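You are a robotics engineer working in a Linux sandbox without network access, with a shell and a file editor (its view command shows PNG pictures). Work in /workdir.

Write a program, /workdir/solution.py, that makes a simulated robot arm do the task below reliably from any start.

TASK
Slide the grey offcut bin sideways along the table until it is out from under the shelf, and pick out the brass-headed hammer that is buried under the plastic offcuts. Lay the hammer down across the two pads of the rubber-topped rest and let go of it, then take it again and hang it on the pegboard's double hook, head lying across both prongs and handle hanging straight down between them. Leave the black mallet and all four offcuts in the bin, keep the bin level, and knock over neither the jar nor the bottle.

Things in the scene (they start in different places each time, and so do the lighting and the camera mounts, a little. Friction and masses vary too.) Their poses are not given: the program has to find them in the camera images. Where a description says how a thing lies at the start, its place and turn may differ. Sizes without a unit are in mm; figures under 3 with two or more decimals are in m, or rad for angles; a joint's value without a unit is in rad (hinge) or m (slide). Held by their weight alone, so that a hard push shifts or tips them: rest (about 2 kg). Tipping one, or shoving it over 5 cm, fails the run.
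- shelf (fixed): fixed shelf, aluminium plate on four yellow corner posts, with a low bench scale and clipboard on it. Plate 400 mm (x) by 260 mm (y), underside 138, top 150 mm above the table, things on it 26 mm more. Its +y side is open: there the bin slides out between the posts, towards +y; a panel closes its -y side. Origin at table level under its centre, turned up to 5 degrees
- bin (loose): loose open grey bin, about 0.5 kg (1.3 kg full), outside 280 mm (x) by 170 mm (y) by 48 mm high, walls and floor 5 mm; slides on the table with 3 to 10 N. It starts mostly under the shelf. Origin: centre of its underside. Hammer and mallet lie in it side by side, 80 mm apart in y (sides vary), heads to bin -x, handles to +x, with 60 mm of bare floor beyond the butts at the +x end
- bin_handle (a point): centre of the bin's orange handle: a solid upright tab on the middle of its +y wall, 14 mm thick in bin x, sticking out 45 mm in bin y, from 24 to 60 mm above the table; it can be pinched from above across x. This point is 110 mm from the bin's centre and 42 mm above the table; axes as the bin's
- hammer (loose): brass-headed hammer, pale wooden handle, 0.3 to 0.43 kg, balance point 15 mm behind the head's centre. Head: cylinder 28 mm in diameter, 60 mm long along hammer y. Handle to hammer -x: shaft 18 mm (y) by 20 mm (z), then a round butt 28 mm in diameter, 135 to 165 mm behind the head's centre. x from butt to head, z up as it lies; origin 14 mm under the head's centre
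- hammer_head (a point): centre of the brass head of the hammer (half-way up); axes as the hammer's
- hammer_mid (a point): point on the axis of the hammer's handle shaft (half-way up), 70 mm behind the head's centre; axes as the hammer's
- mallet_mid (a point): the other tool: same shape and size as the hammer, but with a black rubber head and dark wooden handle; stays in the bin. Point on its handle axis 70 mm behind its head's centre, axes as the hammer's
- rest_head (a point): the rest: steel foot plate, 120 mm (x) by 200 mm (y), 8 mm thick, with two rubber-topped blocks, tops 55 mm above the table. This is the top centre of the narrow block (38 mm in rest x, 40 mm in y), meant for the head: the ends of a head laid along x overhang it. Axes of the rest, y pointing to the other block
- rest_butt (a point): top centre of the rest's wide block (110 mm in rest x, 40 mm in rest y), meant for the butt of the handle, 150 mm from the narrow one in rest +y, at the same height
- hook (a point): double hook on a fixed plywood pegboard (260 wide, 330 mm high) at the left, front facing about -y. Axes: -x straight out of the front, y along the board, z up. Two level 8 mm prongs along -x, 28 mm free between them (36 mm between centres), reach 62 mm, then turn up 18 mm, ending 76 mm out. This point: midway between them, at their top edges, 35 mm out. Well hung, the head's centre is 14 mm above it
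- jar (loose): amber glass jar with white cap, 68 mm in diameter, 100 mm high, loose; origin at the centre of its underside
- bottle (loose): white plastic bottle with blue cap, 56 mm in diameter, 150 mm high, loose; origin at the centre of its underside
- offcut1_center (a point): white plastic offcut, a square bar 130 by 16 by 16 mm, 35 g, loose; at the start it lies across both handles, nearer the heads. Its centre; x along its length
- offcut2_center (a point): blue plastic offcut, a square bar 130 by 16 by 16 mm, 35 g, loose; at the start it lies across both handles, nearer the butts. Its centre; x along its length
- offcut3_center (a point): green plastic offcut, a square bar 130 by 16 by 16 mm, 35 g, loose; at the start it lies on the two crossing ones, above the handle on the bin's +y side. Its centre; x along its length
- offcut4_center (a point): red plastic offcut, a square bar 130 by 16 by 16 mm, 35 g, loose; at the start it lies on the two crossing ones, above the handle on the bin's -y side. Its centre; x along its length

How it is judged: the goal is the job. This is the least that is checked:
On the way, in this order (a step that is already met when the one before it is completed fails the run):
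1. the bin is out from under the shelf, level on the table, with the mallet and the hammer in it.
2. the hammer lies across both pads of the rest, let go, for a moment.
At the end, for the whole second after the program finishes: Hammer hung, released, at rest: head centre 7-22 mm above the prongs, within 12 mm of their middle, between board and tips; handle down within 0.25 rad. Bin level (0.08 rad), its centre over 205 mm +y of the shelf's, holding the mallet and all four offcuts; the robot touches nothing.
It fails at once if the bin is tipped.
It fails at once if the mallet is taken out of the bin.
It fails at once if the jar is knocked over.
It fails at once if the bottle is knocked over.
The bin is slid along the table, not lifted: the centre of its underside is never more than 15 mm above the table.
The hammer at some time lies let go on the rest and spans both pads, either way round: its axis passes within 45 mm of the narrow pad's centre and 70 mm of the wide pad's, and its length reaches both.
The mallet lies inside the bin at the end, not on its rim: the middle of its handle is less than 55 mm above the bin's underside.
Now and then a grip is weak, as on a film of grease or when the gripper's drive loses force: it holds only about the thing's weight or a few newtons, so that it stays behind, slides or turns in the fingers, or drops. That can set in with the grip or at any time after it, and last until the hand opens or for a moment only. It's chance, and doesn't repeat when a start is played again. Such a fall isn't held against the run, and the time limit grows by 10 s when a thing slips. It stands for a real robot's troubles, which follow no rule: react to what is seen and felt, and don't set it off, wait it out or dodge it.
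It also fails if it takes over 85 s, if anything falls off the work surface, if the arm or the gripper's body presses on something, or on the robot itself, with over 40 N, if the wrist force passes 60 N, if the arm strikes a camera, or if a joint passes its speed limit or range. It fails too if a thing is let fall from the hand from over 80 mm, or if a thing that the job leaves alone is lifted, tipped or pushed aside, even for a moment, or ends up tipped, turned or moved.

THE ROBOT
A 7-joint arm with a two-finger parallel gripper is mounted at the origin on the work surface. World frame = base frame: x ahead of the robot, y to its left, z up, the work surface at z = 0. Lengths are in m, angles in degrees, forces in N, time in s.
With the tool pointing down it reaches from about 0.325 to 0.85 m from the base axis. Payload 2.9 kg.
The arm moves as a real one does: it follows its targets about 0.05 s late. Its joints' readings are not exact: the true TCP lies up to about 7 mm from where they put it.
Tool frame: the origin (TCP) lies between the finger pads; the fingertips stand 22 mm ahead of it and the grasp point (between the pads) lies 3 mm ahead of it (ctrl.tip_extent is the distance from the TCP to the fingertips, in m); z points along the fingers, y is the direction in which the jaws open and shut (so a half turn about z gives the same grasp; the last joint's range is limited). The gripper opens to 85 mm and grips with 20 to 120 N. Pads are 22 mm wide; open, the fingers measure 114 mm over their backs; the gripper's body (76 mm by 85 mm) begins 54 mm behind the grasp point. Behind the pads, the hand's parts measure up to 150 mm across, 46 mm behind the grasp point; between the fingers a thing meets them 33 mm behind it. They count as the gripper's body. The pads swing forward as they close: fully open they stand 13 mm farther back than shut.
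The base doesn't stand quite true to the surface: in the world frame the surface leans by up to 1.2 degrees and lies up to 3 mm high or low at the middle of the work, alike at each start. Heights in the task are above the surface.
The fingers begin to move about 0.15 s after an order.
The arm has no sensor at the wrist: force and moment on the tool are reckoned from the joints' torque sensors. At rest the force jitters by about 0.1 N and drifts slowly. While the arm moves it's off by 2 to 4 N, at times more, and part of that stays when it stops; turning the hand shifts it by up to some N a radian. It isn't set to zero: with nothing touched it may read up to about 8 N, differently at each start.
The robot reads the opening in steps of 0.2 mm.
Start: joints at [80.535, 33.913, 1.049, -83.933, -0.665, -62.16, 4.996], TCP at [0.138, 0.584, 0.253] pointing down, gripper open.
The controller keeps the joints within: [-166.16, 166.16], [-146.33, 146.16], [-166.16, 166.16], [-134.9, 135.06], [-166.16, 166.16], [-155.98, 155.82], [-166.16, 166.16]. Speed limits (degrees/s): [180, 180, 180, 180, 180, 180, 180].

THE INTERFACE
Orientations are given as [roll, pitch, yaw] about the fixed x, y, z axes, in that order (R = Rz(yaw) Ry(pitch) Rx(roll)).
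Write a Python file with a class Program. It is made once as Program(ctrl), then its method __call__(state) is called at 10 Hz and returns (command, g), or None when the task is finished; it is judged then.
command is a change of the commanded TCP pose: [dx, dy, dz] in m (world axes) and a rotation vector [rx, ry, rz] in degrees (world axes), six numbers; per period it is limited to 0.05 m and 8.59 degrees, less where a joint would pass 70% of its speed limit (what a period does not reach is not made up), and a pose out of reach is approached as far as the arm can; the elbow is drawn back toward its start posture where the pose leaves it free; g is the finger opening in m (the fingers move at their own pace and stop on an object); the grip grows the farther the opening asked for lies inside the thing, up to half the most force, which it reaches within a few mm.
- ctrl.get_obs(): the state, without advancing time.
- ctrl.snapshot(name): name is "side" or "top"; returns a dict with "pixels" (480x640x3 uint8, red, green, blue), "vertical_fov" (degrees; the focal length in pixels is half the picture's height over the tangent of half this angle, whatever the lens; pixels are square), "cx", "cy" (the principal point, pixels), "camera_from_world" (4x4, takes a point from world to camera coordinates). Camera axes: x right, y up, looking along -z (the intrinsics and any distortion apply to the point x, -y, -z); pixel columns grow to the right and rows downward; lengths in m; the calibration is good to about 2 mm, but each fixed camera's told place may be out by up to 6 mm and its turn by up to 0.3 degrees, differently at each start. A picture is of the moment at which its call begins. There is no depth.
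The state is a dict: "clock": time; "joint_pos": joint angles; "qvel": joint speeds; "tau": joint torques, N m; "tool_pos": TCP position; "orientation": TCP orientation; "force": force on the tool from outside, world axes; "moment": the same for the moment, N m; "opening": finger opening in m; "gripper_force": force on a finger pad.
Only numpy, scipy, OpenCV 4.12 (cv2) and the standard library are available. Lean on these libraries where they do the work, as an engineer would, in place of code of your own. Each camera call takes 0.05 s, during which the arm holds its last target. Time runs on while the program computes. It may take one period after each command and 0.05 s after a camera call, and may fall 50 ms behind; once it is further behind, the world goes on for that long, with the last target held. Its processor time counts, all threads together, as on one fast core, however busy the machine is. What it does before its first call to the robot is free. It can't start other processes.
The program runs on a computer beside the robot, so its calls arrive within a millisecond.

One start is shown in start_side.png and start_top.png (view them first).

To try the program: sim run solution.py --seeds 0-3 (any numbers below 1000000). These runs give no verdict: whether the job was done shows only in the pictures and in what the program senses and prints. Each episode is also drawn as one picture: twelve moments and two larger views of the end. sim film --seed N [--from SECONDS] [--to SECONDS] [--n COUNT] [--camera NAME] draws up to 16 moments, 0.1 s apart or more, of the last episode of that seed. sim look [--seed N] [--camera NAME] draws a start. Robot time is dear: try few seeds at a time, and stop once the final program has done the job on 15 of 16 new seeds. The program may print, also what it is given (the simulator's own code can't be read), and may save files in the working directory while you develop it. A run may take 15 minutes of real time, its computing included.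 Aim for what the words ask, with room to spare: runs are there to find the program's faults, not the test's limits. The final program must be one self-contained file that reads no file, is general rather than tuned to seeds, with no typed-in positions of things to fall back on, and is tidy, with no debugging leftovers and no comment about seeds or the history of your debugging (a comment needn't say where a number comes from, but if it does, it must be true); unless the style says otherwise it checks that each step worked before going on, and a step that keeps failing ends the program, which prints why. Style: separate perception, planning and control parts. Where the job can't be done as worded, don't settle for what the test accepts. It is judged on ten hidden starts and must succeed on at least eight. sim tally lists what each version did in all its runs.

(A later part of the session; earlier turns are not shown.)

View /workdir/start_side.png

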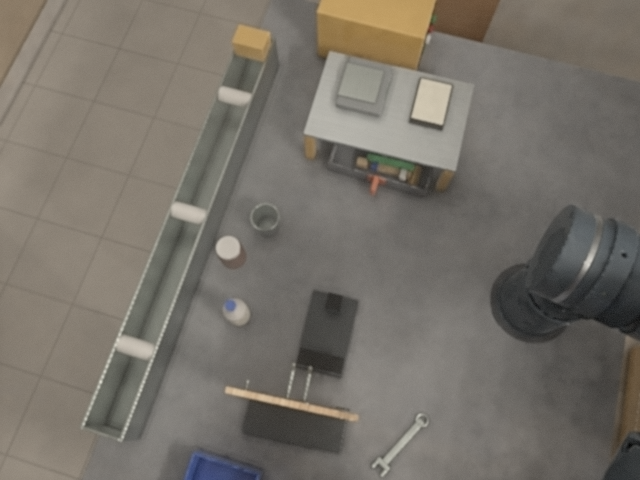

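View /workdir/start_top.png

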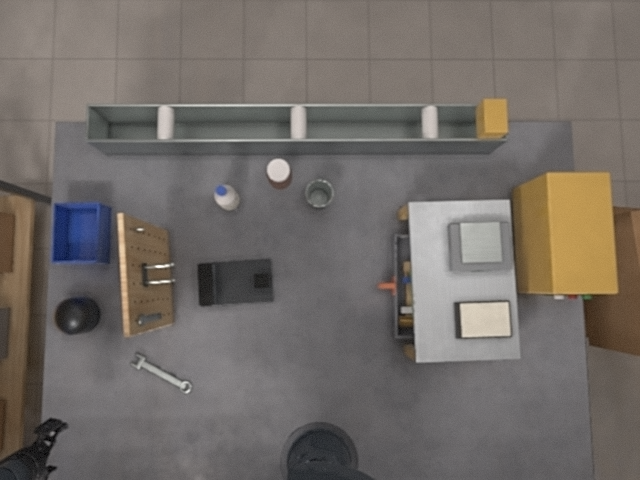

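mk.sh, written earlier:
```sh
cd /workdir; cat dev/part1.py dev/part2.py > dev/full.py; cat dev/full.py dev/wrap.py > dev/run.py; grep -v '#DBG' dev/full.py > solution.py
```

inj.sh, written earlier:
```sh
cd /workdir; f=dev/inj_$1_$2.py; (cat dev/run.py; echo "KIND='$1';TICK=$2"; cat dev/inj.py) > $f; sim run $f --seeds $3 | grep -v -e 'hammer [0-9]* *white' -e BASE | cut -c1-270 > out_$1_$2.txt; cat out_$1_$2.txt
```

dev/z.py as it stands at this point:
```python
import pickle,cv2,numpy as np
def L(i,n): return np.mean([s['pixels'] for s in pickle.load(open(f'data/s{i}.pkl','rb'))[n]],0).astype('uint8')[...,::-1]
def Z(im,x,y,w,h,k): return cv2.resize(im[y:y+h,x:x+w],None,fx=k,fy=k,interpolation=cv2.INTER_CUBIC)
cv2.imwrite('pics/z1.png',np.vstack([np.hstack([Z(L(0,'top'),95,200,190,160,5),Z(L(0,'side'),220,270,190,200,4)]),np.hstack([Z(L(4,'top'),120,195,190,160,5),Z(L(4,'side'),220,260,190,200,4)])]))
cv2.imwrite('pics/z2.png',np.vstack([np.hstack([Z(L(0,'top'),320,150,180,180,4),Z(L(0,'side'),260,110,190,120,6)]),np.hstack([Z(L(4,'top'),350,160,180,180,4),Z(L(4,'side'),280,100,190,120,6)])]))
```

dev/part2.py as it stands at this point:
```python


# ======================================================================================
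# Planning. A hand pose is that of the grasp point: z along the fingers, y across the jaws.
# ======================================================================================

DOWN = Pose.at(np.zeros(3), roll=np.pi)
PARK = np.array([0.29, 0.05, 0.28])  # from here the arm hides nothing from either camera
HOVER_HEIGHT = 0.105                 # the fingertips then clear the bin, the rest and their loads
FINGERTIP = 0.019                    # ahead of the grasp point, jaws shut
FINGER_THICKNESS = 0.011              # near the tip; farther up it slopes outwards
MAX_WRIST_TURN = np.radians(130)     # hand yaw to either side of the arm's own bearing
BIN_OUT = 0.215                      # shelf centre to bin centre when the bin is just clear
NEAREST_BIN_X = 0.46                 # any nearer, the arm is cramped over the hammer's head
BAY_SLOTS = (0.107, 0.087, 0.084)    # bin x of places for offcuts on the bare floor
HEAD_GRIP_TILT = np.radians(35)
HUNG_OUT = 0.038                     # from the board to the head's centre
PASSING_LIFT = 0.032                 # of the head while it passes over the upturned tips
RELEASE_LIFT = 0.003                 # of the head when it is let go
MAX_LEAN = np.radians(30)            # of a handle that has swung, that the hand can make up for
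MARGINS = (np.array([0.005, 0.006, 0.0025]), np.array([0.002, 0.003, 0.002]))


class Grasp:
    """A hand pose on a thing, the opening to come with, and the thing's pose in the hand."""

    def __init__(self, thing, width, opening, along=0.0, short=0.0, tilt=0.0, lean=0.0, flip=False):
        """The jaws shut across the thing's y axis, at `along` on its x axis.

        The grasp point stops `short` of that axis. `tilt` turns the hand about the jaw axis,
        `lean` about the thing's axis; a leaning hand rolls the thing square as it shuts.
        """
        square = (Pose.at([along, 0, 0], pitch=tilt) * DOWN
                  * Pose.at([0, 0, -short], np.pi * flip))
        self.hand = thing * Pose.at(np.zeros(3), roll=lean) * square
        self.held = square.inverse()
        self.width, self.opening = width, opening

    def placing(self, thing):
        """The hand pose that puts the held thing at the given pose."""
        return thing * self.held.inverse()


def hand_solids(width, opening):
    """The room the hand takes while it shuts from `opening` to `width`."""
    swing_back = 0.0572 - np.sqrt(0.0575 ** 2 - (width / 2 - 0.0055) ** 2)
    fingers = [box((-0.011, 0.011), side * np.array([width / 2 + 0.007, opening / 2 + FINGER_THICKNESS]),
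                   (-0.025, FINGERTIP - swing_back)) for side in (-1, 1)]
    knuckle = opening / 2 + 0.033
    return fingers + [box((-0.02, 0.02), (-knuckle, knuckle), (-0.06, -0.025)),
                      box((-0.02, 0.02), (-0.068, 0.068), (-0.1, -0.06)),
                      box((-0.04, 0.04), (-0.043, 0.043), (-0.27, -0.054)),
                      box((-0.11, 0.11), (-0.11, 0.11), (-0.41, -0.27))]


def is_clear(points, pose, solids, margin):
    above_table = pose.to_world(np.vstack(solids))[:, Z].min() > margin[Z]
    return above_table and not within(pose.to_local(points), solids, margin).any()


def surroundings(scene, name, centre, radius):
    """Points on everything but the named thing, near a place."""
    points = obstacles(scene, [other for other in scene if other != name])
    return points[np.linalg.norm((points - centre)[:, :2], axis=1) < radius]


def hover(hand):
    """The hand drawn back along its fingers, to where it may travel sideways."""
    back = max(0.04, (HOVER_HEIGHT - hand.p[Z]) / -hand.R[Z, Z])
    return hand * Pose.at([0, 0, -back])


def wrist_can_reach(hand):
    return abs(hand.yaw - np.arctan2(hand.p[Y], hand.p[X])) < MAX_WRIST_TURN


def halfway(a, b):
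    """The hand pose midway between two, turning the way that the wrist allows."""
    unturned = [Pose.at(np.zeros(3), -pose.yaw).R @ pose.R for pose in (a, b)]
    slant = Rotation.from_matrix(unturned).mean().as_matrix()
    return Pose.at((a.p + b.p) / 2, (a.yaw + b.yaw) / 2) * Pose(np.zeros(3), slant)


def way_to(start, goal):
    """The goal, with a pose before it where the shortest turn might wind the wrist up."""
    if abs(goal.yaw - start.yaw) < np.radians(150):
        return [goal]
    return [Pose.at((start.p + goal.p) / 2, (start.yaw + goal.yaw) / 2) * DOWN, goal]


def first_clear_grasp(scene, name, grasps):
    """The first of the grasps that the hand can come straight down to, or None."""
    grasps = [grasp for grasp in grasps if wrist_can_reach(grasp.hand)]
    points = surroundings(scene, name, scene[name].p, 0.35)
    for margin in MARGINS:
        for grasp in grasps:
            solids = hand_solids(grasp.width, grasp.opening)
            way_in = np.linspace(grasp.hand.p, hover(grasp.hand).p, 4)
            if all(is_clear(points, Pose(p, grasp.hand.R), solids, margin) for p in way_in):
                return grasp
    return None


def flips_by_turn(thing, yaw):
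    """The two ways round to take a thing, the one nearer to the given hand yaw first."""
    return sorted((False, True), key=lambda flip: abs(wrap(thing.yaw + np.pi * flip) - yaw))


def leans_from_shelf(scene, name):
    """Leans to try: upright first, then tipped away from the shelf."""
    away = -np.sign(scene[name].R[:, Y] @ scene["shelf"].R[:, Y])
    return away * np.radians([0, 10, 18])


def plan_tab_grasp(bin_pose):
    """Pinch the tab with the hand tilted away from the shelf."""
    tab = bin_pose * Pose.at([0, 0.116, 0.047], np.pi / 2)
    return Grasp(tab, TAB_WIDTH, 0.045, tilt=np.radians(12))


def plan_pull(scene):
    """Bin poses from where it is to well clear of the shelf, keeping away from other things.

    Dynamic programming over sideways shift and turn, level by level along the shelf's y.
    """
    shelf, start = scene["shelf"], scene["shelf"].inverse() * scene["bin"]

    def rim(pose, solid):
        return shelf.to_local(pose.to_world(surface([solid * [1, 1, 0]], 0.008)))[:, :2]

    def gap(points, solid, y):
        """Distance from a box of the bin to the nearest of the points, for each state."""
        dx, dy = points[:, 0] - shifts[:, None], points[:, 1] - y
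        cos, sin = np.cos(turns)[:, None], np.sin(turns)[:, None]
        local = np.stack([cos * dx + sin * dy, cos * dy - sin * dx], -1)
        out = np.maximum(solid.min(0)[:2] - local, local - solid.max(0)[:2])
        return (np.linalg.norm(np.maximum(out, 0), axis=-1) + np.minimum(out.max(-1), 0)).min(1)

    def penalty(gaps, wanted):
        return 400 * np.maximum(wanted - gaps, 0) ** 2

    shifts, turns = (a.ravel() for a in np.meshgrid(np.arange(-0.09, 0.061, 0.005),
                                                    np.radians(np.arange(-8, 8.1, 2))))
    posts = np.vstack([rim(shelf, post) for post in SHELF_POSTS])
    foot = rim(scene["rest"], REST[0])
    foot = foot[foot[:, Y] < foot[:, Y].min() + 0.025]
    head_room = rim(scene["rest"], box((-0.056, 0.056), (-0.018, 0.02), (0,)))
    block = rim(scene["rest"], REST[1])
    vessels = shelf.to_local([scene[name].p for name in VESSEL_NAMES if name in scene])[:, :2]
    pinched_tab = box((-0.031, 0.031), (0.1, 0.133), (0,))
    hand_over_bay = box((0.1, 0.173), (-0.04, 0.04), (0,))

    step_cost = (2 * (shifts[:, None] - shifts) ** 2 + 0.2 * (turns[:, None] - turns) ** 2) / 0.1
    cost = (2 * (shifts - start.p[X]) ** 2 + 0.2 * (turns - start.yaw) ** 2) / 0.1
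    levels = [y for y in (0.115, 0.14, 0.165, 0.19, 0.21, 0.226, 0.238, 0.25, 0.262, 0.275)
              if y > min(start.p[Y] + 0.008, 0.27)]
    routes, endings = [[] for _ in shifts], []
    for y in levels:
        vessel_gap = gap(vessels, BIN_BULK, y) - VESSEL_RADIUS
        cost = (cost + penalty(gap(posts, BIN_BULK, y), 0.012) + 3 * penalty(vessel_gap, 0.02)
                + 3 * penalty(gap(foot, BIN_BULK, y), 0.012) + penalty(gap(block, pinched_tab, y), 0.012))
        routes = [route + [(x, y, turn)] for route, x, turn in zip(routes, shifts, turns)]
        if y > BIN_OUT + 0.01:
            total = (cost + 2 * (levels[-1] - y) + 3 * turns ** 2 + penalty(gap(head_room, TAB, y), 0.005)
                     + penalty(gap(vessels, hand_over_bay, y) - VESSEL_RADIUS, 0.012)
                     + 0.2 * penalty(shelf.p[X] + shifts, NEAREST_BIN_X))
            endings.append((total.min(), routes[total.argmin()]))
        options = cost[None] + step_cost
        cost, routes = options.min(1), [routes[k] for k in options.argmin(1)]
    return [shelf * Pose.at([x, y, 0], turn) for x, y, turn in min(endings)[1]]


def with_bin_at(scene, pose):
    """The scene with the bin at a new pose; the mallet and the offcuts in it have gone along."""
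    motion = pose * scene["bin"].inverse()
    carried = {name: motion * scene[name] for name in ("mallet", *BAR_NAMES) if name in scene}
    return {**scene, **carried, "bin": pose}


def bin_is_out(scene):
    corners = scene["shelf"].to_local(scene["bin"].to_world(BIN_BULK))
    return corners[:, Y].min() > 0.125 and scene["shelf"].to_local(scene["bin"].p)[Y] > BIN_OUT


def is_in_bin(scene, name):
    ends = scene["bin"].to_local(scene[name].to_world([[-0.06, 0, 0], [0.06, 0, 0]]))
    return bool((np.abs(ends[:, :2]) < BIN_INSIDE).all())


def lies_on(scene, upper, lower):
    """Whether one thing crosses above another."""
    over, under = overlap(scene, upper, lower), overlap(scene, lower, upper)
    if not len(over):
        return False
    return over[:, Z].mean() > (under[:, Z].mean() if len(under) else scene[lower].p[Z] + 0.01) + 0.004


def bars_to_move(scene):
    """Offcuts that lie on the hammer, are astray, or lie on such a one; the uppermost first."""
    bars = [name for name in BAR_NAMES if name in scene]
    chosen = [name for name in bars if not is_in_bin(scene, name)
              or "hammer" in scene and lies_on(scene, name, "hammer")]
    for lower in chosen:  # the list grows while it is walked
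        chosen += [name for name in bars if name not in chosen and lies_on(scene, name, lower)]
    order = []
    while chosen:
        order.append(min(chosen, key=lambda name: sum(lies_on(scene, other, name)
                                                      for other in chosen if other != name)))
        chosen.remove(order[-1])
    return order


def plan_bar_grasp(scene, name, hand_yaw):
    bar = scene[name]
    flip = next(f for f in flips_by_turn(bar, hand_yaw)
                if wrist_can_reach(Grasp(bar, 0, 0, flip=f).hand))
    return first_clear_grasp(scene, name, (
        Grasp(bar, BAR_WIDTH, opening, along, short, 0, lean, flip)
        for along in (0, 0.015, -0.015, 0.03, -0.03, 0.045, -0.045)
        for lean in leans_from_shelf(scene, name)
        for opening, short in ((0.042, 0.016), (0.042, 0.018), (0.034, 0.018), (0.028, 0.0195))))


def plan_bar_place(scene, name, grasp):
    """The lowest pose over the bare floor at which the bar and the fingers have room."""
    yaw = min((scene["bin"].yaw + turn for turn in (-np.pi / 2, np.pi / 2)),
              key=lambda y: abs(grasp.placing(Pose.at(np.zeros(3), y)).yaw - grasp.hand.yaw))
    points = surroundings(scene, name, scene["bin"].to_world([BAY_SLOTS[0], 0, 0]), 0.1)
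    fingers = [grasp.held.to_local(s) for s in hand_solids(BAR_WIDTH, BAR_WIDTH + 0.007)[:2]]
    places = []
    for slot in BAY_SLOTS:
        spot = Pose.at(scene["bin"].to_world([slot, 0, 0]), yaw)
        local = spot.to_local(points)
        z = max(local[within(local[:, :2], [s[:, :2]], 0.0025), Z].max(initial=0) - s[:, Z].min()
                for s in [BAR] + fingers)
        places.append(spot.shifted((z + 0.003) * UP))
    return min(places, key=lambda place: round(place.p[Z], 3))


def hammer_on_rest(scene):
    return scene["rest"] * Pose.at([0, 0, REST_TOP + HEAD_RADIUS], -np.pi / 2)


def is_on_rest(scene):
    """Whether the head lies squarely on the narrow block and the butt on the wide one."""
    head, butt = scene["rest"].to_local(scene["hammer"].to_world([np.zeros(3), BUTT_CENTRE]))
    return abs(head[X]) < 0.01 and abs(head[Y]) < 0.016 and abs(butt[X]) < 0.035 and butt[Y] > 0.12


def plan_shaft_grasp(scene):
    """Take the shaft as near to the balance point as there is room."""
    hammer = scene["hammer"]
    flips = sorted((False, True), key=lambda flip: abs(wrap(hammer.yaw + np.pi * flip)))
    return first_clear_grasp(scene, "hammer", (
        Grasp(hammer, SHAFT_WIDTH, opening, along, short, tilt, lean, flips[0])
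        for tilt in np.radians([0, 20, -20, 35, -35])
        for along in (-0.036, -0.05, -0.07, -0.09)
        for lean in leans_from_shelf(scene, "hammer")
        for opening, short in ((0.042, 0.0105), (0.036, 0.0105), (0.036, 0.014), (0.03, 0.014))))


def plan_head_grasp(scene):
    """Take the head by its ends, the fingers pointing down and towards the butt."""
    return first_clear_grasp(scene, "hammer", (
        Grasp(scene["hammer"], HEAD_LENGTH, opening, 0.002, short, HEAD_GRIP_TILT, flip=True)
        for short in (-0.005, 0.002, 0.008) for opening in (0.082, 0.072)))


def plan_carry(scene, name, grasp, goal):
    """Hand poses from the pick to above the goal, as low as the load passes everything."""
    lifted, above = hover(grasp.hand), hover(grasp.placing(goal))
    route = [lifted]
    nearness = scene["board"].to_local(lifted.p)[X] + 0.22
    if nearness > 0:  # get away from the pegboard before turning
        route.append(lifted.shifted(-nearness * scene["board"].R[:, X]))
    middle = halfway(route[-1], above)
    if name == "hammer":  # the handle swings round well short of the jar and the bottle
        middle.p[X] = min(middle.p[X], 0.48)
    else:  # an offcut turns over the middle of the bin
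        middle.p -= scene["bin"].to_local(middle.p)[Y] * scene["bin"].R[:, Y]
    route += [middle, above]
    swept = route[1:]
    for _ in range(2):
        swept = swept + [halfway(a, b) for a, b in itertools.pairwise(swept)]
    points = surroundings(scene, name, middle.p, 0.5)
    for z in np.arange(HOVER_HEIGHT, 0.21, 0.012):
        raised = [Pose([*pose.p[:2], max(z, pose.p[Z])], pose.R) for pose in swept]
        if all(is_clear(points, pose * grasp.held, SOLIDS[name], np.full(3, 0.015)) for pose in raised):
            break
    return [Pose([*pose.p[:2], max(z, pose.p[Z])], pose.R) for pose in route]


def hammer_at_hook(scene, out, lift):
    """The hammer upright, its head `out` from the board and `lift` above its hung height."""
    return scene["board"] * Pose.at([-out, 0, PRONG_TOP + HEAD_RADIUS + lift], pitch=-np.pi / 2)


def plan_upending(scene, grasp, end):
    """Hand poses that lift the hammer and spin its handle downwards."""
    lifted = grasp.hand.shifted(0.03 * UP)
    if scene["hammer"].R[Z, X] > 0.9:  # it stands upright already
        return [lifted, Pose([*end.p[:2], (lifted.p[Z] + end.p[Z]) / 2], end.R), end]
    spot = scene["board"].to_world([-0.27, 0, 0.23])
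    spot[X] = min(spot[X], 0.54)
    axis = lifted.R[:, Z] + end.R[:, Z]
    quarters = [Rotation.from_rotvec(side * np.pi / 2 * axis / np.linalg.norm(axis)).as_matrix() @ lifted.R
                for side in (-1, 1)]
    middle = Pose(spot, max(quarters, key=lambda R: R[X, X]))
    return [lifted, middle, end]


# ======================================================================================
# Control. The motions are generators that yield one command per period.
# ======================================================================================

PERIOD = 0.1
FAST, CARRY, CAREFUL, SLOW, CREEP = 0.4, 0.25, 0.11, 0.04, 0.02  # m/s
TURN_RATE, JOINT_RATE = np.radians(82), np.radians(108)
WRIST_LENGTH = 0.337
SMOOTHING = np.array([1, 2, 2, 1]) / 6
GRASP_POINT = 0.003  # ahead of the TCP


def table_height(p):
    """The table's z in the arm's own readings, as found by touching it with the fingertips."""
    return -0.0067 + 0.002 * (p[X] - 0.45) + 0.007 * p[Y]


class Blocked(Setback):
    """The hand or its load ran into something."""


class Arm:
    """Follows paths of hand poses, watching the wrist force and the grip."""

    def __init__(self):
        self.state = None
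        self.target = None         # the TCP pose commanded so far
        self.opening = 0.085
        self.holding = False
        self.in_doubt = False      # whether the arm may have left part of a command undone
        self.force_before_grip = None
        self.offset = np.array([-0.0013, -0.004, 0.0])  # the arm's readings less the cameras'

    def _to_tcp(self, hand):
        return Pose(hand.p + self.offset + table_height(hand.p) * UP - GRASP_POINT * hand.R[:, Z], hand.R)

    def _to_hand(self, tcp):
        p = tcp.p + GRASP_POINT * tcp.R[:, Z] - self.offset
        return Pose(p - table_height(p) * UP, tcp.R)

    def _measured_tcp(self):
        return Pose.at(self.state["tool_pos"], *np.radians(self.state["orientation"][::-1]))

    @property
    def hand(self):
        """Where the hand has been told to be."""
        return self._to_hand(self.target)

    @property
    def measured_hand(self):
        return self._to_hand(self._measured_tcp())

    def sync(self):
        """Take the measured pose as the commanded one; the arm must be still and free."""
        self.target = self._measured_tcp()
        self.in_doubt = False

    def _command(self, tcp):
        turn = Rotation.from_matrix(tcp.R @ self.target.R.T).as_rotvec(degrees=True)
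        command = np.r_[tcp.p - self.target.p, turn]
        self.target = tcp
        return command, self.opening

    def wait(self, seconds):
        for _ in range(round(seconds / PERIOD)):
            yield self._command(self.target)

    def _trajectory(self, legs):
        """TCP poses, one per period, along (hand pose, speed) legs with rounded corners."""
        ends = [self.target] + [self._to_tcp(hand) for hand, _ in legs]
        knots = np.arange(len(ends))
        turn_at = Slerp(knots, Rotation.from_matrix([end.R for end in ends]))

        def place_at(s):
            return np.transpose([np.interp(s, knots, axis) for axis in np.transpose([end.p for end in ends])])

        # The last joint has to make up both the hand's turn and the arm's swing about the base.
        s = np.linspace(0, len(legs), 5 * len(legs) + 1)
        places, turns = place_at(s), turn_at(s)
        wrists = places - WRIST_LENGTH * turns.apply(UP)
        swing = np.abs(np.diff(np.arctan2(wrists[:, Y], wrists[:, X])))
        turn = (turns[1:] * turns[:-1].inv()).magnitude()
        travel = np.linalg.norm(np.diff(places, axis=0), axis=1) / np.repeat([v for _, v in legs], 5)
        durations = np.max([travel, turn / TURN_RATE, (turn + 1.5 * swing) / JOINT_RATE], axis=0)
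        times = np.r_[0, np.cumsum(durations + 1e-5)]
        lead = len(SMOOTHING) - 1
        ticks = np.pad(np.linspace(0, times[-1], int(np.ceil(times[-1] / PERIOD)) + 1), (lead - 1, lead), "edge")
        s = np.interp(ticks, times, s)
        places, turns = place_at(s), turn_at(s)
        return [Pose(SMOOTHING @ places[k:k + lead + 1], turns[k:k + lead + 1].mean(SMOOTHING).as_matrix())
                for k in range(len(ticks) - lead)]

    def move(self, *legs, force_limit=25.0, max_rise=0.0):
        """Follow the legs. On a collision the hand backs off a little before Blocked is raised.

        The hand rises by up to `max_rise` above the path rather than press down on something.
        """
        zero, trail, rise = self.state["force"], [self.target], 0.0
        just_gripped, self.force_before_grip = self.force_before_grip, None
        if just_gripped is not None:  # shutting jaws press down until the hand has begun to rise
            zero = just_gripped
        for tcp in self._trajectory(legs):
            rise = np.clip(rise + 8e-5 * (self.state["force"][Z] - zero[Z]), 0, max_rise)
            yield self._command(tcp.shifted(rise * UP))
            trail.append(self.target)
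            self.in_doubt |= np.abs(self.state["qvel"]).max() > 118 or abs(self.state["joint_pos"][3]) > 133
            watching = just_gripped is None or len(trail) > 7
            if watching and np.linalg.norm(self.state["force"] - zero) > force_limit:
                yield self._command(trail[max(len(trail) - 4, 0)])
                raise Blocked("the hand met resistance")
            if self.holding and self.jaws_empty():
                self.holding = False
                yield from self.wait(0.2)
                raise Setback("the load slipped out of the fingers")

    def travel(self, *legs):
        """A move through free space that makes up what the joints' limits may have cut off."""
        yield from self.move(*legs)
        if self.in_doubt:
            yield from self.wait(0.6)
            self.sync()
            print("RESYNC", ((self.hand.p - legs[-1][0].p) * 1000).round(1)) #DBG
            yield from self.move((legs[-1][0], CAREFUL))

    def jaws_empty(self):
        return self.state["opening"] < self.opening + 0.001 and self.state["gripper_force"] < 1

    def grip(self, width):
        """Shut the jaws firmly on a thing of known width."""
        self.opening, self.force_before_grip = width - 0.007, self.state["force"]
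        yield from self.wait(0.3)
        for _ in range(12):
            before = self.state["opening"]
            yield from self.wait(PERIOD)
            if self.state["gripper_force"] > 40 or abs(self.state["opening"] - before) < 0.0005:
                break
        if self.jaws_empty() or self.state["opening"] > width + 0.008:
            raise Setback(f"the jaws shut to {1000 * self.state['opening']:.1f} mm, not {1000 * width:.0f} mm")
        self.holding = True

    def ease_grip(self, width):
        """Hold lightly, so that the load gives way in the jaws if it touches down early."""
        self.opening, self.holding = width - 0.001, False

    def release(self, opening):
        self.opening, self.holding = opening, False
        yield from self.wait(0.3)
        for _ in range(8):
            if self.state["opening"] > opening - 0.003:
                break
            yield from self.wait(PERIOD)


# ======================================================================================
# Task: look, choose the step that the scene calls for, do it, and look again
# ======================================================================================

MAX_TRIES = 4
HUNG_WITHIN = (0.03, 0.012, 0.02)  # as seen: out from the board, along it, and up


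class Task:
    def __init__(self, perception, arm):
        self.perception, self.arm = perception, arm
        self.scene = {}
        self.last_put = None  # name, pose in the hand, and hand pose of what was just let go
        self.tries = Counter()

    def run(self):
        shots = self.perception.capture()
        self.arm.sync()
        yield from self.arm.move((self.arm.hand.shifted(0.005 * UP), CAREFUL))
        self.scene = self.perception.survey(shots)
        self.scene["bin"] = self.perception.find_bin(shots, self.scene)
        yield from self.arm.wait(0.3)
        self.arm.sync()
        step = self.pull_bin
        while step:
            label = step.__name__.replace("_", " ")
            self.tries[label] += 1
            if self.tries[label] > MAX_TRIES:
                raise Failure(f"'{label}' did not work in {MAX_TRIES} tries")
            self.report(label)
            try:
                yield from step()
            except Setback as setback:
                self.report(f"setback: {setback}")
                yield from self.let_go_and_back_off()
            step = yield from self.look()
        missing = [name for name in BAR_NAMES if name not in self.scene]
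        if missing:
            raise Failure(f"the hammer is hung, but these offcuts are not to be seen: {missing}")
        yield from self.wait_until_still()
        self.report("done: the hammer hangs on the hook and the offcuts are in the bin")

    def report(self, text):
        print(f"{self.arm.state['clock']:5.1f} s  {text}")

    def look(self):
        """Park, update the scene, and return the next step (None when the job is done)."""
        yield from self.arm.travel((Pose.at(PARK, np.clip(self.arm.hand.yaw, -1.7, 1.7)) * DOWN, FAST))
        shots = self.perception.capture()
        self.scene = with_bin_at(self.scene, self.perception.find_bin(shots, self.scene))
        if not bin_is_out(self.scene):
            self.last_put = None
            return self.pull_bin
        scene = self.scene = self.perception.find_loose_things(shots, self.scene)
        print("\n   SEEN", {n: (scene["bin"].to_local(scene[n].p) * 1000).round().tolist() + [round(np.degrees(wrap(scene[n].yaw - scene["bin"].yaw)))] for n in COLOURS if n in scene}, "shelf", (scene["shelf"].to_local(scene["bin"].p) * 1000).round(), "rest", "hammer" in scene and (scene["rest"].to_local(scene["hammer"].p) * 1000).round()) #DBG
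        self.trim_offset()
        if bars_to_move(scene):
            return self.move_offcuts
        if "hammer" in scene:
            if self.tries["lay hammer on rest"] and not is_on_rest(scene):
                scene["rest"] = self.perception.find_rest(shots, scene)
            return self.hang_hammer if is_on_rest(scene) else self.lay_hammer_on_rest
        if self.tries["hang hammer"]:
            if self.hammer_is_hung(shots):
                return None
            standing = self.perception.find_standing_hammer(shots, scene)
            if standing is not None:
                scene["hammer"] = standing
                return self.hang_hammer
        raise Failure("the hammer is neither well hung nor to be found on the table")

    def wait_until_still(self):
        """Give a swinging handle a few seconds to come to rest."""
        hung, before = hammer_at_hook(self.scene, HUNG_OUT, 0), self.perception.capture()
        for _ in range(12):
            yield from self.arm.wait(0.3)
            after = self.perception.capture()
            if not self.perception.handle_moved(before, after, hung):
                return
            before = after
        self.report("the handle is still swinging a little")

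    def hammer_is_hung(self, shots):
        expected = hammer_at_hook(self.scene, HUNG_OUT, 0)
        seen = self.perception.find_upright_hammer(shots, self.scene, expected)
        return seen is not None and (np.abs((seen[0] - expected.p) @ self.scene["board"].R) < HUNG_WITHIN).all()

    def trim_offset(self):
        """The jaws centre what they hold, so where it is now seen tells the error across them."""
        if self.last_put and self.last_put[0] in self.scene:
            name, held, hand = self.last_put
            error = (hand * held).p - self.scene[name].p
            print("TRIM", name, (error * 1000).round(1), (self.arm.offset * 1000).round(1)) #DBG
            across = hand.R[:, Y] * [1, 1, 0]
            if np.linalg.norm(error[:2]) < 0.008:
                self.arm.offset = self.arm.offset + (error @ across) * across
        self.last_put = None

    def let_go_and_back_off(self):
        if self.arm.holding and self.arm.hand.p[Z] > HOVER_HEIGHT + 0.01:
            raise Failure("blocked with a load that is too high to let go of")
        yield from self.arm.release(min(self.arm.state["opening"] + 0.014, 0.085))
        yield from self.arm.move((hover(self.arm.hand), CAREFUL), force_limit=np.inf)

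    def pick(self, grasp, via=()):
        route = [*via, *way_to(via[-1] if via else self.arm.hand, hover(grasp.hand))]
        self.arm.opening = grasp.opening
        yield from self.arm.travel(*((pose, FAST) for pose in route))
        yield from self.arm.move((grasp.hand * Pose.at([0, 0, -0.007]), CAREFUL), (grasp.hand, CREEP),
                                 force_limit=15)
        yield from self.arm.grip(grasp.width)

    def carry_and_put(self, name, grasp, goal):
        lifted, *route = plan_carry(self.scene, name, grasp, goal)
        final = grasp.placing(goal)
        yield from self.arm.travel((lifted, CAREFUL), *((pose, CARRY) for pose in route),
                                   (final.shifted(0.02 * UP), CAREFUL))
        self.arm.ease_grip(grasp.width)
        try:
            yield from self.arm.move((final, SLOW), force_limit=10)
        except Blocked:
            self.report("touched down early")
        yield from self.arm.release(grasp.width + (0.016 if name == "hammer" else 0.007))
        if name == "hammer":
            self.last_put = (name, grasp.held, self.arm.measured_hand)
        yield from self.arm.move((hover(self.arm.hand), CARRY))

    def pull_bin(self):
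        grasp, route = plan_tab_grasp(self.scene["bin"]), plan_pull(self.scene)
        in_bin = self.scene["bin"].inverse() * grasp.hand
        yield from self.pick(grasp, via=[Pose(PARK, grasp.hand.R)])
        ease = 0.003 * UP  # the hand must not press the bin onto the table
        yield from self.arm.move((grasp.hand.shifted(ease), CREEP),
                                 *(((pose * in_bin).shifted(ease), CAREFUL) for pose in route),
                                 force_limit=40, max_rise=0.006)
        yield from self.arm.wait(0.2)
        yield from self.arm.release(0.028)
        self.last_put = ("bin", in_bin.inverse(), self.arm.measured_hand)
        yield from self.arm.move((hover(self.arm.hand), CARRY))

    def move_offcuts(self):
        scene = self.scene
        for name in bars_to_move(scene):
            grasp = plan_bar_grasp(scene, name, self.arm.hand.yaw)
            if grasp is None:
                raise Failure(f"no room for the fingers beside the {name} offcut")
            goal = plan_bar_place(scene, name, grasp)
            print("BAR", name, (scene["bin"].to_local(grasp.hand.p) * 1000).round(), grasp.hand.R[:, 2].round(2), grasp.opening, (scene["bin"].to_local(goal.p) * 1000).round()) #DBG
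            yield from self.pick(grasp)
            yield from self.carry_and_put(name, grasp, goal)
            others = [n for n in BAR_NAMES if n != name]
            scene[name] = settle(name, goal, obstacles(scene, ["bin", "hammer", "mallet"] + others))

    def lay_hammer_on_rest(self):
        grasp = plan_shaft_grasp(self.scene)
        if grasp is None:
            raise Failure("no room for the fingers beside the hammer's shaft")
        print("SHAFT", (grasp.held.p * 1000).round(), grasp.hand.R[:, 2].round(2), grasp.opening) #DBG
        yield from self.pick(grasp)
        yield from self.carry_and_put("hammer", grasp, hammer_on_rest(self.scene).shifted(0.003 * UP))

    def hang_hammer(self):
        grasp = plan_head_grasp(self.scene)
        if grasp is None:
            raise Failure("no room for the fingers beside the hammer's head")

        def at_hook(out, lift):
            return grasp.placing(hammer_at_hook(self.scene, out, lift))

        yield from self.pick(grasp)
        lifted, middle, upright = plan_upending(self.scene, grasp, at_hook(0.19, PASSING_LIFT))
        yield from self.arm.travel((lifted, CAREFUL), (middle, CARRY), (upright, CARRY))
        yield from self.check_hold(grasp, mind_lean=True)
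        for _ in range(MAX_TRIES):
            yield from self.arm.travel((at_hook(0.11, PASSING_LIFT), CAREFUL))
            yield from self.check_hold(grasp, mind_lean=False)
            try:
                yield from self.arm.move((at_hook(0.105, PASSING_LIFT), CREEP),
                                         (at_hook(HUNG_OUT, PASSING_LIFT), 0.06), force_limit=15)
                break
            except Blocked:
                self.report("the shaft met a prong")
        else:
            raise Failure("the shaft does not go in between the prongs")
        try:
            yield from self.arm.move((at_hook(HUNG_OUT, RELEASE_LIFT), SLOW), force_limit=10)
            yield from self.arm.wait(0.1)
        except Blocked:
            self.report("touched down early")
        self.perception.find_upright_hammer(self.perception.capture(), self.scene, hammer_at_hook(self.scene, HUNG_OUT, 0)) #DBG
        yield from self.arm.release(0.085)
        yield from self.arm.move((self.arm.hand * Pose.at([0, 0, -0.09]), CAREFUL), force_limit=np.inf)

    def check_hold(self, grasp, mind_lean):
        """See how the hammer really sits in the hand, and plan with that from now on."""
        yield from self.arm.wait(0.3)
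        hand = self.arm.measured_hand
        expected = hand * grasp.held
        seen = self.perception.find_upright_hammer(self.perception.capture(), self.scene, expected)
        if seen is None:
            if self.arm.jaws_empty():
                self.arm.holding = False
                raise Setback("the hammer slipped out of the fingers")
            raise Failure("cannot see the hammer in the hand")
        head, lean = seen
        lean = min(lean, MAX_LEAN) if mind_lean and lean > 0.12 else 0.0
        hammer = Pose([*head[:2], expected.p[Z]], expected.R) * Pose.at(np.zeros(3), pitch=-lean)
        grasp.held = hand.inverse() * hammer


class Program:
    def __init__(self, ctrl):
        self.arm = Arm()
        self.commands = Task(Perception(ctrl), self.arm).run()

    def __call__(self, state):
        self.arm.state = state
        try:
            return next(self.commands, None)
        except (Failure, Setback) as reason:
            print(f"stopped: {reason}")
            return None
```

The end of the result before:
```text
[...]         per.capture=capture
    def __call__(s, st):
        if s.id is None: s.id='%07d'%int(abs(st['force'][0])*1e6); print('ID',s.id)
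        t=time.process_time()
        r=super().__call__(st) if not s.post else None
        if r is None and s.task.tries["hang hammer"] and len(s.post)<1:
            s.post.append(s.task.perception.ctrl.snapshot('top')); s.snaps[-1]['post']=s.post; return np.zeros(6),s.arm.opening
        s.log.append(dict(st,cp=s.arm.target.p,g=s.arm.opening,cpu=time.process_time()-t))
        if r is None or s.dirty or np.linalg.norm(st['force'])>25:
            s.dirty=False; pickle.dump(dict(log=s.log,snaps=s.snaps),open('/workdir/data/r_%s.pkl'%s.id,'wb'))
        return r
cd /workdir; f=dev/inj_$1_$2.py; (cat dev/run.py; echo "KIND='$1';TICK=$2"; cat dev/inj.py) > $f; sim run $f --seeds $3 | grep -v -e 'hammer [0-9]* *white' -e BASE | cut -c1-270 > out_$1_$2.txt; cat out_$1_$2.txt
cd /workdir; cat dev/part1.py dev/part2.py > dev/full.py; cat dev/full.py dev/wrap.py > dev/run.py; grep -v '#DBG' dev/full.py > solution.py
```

```bash
cd /workdir; cat > dev/st.py <<'E'
import pickle,sys
sys.path.insert(0,'dev')
from full import *
d=pickle.load(open('data/r_1503716.pkl','rb'))
per=Perception(None); sc=per.survey(d['snaps'][0]['shots'])
s=d['snaps'][-1]; scene={k:Pose(*v) for k,v in s['scene'].items()}
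scene.pop('hammer',None)
h=per.find_standing_hammer(s['shots'],scene); print(h.p,h.R.round(2), scene['board'].to_local(h.p), scene['rest'].to_local(h.p))
scene['hammer']=h
g=Grasp(h,HEAD_LENGTH,0.082,0.002,-0.005,HEAD_GRIP_TILT,flip=True)
print(g.hand.p,g.hand.R.round(2),np.degrees(g.hand.yaw),wrist_can_reach(g.hand))
for n in scene:
    if n=='hammer':continue
    pts=obstacles(scene,[n])
    print(n,[is_clear(pts,Pose(p,g.hand.R),hand_solids(g.width,g.opening),MARGINS[1]) for p in np.linspace(g.hand.p,hover(g.hand).p,4)])
cv2.imwrite('pics/z1.png',np.hstack([x['pixels'][:,:,::-1] for x in s['shots']]))
E
python3 dev/st.py; sed -n 365,436p dev/part1.py
```

View /workdir/pics/z1.png

```text
BASE [ 0.1 -0.2 -0. ] [np.float64(0.92), np.float64(0.79)]
HEAD 19 0.81 [-0.2 -0.2 14.4] -1
[0.45944679 0.32952886 0.165     ] [[ 0.  -1.  -0.1]
 [ 0.   0.1 -1. ]
 [ 1.   0.   0. ]] [-0.11310815  0.00402399  0.165     ] [-0.00379108  0.2645353   0.165     ]
[0.45983804 0.33360589 0.16413212] [[-0.05 -1.    0.08]
 [-0.57  0.1   0.82]
 [-0.82 -0.   -0.57]] -95.48160555417589 False
shelf [True, True, True, True]
rest [True, True, True, True]
board [True, True, True, True]
near vessel [True, True, True, True]
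far vessel [True, True, True, True]
bottle [True, True, True, True]
bin [True, True, True, True]
mallet [True, True, True, True]
white [True, True, True, True]
blue [True, True, True, True]
green [True, True, True, True]
red [True, True, True, True]
        ends = np.cumsum(lengths[i])
        along = np.arange(0.5, ends[-1], max(1.0, ends[-1] / 150))
        k = np.searchsorted(ends, along)
        t = ((ends[k] - along) / lengths[i][k])[:, None]
        p = t * solid[rings[i][k]] + (1 - t) * solid[np.roll(rings[i], -1)[k]]
        uv = view.project(pose.to_world(p))
        seen = np.ones(len(p), bool)
        for j in set(range(len(corners))) - {i}:
            seen &= (uv @ outward[j].T - (corners[j][rings[j]] * outward[j]).sum(1)).max(1) > 1
        points.append(p[seen])
        normals.append(outward[i][k][seen])
    return np.vstack(points), np.vstack(normals)


# What an outline looks like in a profile across it, sampled outwards every half pixel.
def falling(profile):
    return profile[:, 3:-5] - profile[:, 5:-3]


def any_step(profile):
    return np.abs(falling(profile))


def ridge(profile):
    return profile[:, 4:-4] - (profile[:, :-8] + profile[:, 8:]) / 2


def edge_points(view, image, solids, pose, hidden_by, response, reach):
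    """For each outline point: its normal, the best edge within reach, and that edge's strength."""
    points, normals = outline(view, solids, pose, hidden_by)
    uv = view.project(pose.to_world(points))
    if not len(points):
        return points, normals, uv, np.zeros(0)
    steps = np.arange(-reach - 2.5, reach + 2.51, 0.5)
    probes = np.float32(uv[:, None] + steps[:, None] * normals[:, None])
    strength = response(cv2.remap(np.float32(image), probes, None, cv2.INTER_CUBIC))
    k = (strength[:, 1:-1] * (1 - 0.4 * (steps[5:-5] / reach) ** 2)).argmax(1) + 1
    a, b, c = (strength[np.arange(len(k)), k + i] for i in (-1, 0, 1))
    offset = steps[k + 4] + 0.5 * np.clip((c - a) / np.maximum(4 * b - 2 * a - 2 * c, 1e-6), -1, 1)
    return points, normals, uv + offset[:, None] * normals, b


def fit_outline(views, images, solids, pose, free, contrast,
                reaches=(5, 3, 2), hidden_by=(), response=falling):
    """Refine the free parts of a pose so that the solids' outline lies on image edges.

    Returns the pose and the share of the outline that found an edge where it should be.
    """
    def moved(start, x):
        change = np.zeros(6)
        change[list(free)] = x
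        turned = Pose.at(start.p + change[:3], change[YAW]) * Pose(np.zeros(3), start.R)
        return turned * Pose.at(np.zeros(3), 0, change[PITCH], change[ROLL])

    def misfit(x, start, matches):
        trial = moved(start, x)
        gaps = [((v.project(trial.to_world(p)) - uv) * n).sum(1) for v, p, n, uv in matches]
        return np.concatenate(gaps + [stiffness * x])

    stiffness = np.array([100, 100, 100, 5, 5, 5])[list(free)]  # keeps unseen directions put
    for reach in reaches:
        matches, total = [], 0
        for view, image in zip(views, images):
            *found, strength = edge_points(view, image, solids, pose, hidden_by, response, reach)
            matches.append((view, *(a[strength > contrast] for a in found)))
            total += len(strength)
        if sum(len(match[1]) for match in matches) < 10:
            return pose, 0.0
        result = least_squares(misfit, np.zeros(len(free)), args=(pose, matches), loss="cauchy",
                               f_scale=reach / 4, x_scale="jac", max_nfev=5, ftol=1e-2)
        pose = moved(pose, result.x.clip(-2 / stiffness, 2 / stiffness))
    return pose, np.sum(np.abs(result.fun[:-len(free)]) < 0.9) / total
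```

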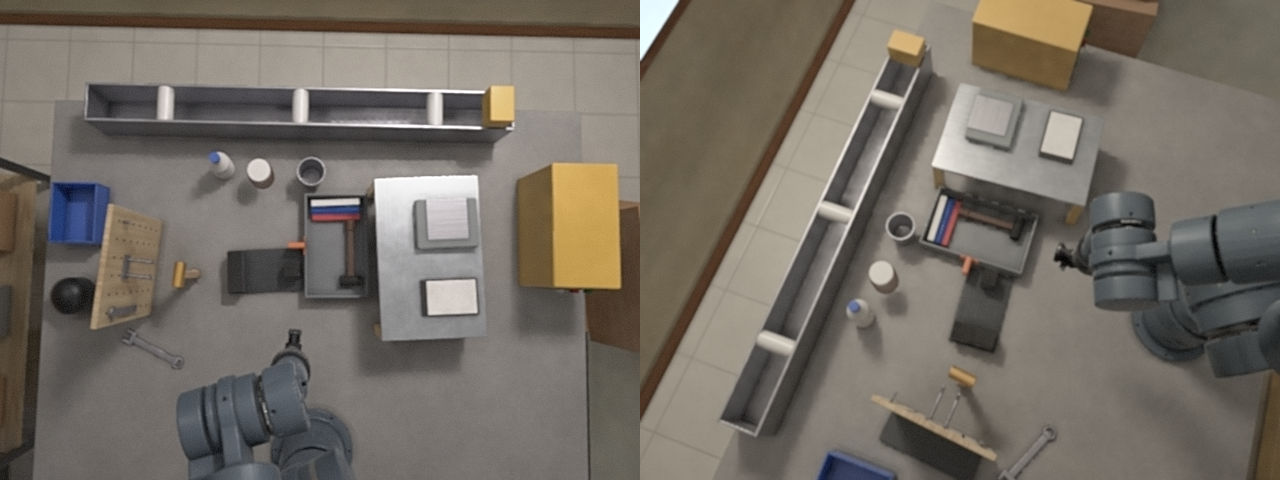

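```bash
cd /workdir; python3 - <<'E'
p='dev/part2.py'; s=open(p).read()
s=s.replace("""    return abs(hand.yaw - np.arctan2(hand.p[Y], hand.p[X])) < MAX_WRIST_TURN""","""    wrist = hand.to_world([0, 0, -WRIST_LENGTH])
    return abs(hand.yaw - np.arctan2(wrist[Y], wrist[X])) < MAX_WRIST_TURN""")
s=s.replace("WRIST_LENGTH = 0.337\n","")
s=s.replace("FINGER_THICKNESS = 0.011              # near the tip; farther up it slopes outwards\n","FINGER_THICKNESS = 0.011             # near the tip; farther up it slopes outwards\nWRIST_LENGTH = 0.337                 # from the wrist's centre to the fingers\n")
open(p,'w').write(s)
E
sh dev/mk.sh; python3 dev/st.py | head -12; sh dev/inj.sh head 42 14
```

```text
BASE [ 0.1 -0.2 -0. ] [np.float64(0.92), np.float64(0.79)]
HEAD 19 0.81 [-0.2 -0.2 14.4] -1
[0.45944679 0.32952886 0.165     ] [[ 0.  -1.  -0.1]
 [ 0.   0.1 -1. ]
 [ 1.   0.   0. ]] [-0.11310815  0.00402399  0.165     ] [-0.00379108  0.2645353   0.165     ]
[0.45983804 0.33360589 0.16413212] [[-0.05 -1.    0.08]
 [-0.57  0.1   0.82]
 [-0.82 -0.   -0.57]] -95.48160555417589 True
shelf [True, True, True, True]
rest [True, True, True, True]
board [True, True, True, True]
near vessel [True, True, True, True]
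seed 14: ran (67.29 s, 0.74 s of it while the program computed)
  peaks (forces smoothed over 0.04 s; joint_speed as a share of its limit): {'wrist_N': 27.62, 'joint_speed': 0.58}
  printed:
    ID 1503716
      0.8 s  pull bin
       SEEN {'hammer': [-95.0, 39.0, 19.0, 178], 'white': [-64.0, 6.0, 37.0, 90], 'blue': [22.0, 0.0, 37.0, 92], 'green': [-27.0, 35.0, 53.0, -4], 'red': [-28.0, -36.0, 53.0, 7]} shelf [ 42. 229.   0.] rest [-33. -79.  19.]
    TRIM bin [ 0.4 -0.5  3.8] [-1.3 -4.   0. ]
      9.0 s  move offcuts
    BAR green [-27.  35.  69.] [-0. -0. -1.] 0.042 [107.  -0.  16.]
    BAR red [-28. -33.  69.] [ 0.03 -0.17 -0.98] 0.042 [87. -0. 27.]
    BAR white [-64.   6.  55.] [ 0.  0. -1.] 0.042 [107.  -0.  32.]
    BAR blue [22.  0. 53.] [ 0.  0. -1.] 0.042 [87. -0. 43.]
       SEEN {'hammer': [-96.0, 39.0, 19.0, 178], 'white': [107.0, -0.0, 29.0, 90], 'blue': [87.0, -0.0, 29.0, 90], 'green': [107.0, -0.0, 13.0, -90], 'red': [87.0, -0.0, 13.0, 90]} shelf [ 45. 229.   0.] rest [-32. -79.  19.]
     35.1 s  lay hammer on rest
    SHAFT [-36.  -0.  10.] [ 0.  0. -1.] 0.036
       SEEN {'hammer': [-66.0, 118.0, 69.0, -88], 'white': [107.0, -0.0, 29.0, 90], 'blue': [87.0, 0.0, 29.0, 90], 'green': [107.0, -0.0, 13.0, -90], 'red': [87.0, 0.0, 13.0, 90]} shelf [ 45. 229.   0.] rest [ 1. -1. 69.]
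    TRIM hammer [0.8 1.  4.2] [-0.9 -4.   0. ]
     43.7 s  hang hammer
    HEAD 17 0.65 [ 3.3 -2.7 11.8] 1
    INJECT at 50.7667 [0.45893602 0.32364263 0.26417079]
    HEAD 19 0.47 [ -7.5   0.9 -30.6] 1
     51.7 s  setback: the load slipped out of the fingers
       SEEN {'white': [107.0, 0.0, 29.0, 90], 'blue': [87.0, 0.0, 29.0, 90], 'green': [107.0, 0.0, 13.0, -90], 'red': [87.0, 0.0, 13.0, 90]} shelf [ 45. 229.   0.] rest False
    HEAD 19 0.82 [1.2 1.1 4.9] 1
     53.8 s  hang hammer
    HEAD 18 0.68 [ 6.2 -0.8  5.1] -1
    HEAD 20 0.68 [1.4 0.6 3.6] -1
    HEAD 20 0.77 [ 0.3 -0.7 14.9] 1
       SEEN {'white': [107.0, 0.0, 29.0, 90], 'blue': [87.0, 0.0, 29.0, 90], 'green': [107.0, 0.0, 13.0, -90], 'red': [87.0, 0.0, 13.0, 90]} shelf [ 45. 229.   0.] rest False
    HEAD 20 0.69 [-1.8  0.3 10. ] -1
    MOVED 2.69892
     65.7 s  done: the hammer hangs on the hook and the offcuts are in the bin
seed 14 drawn, picture: /workdir/pics/film_49_14.png
1 run
```

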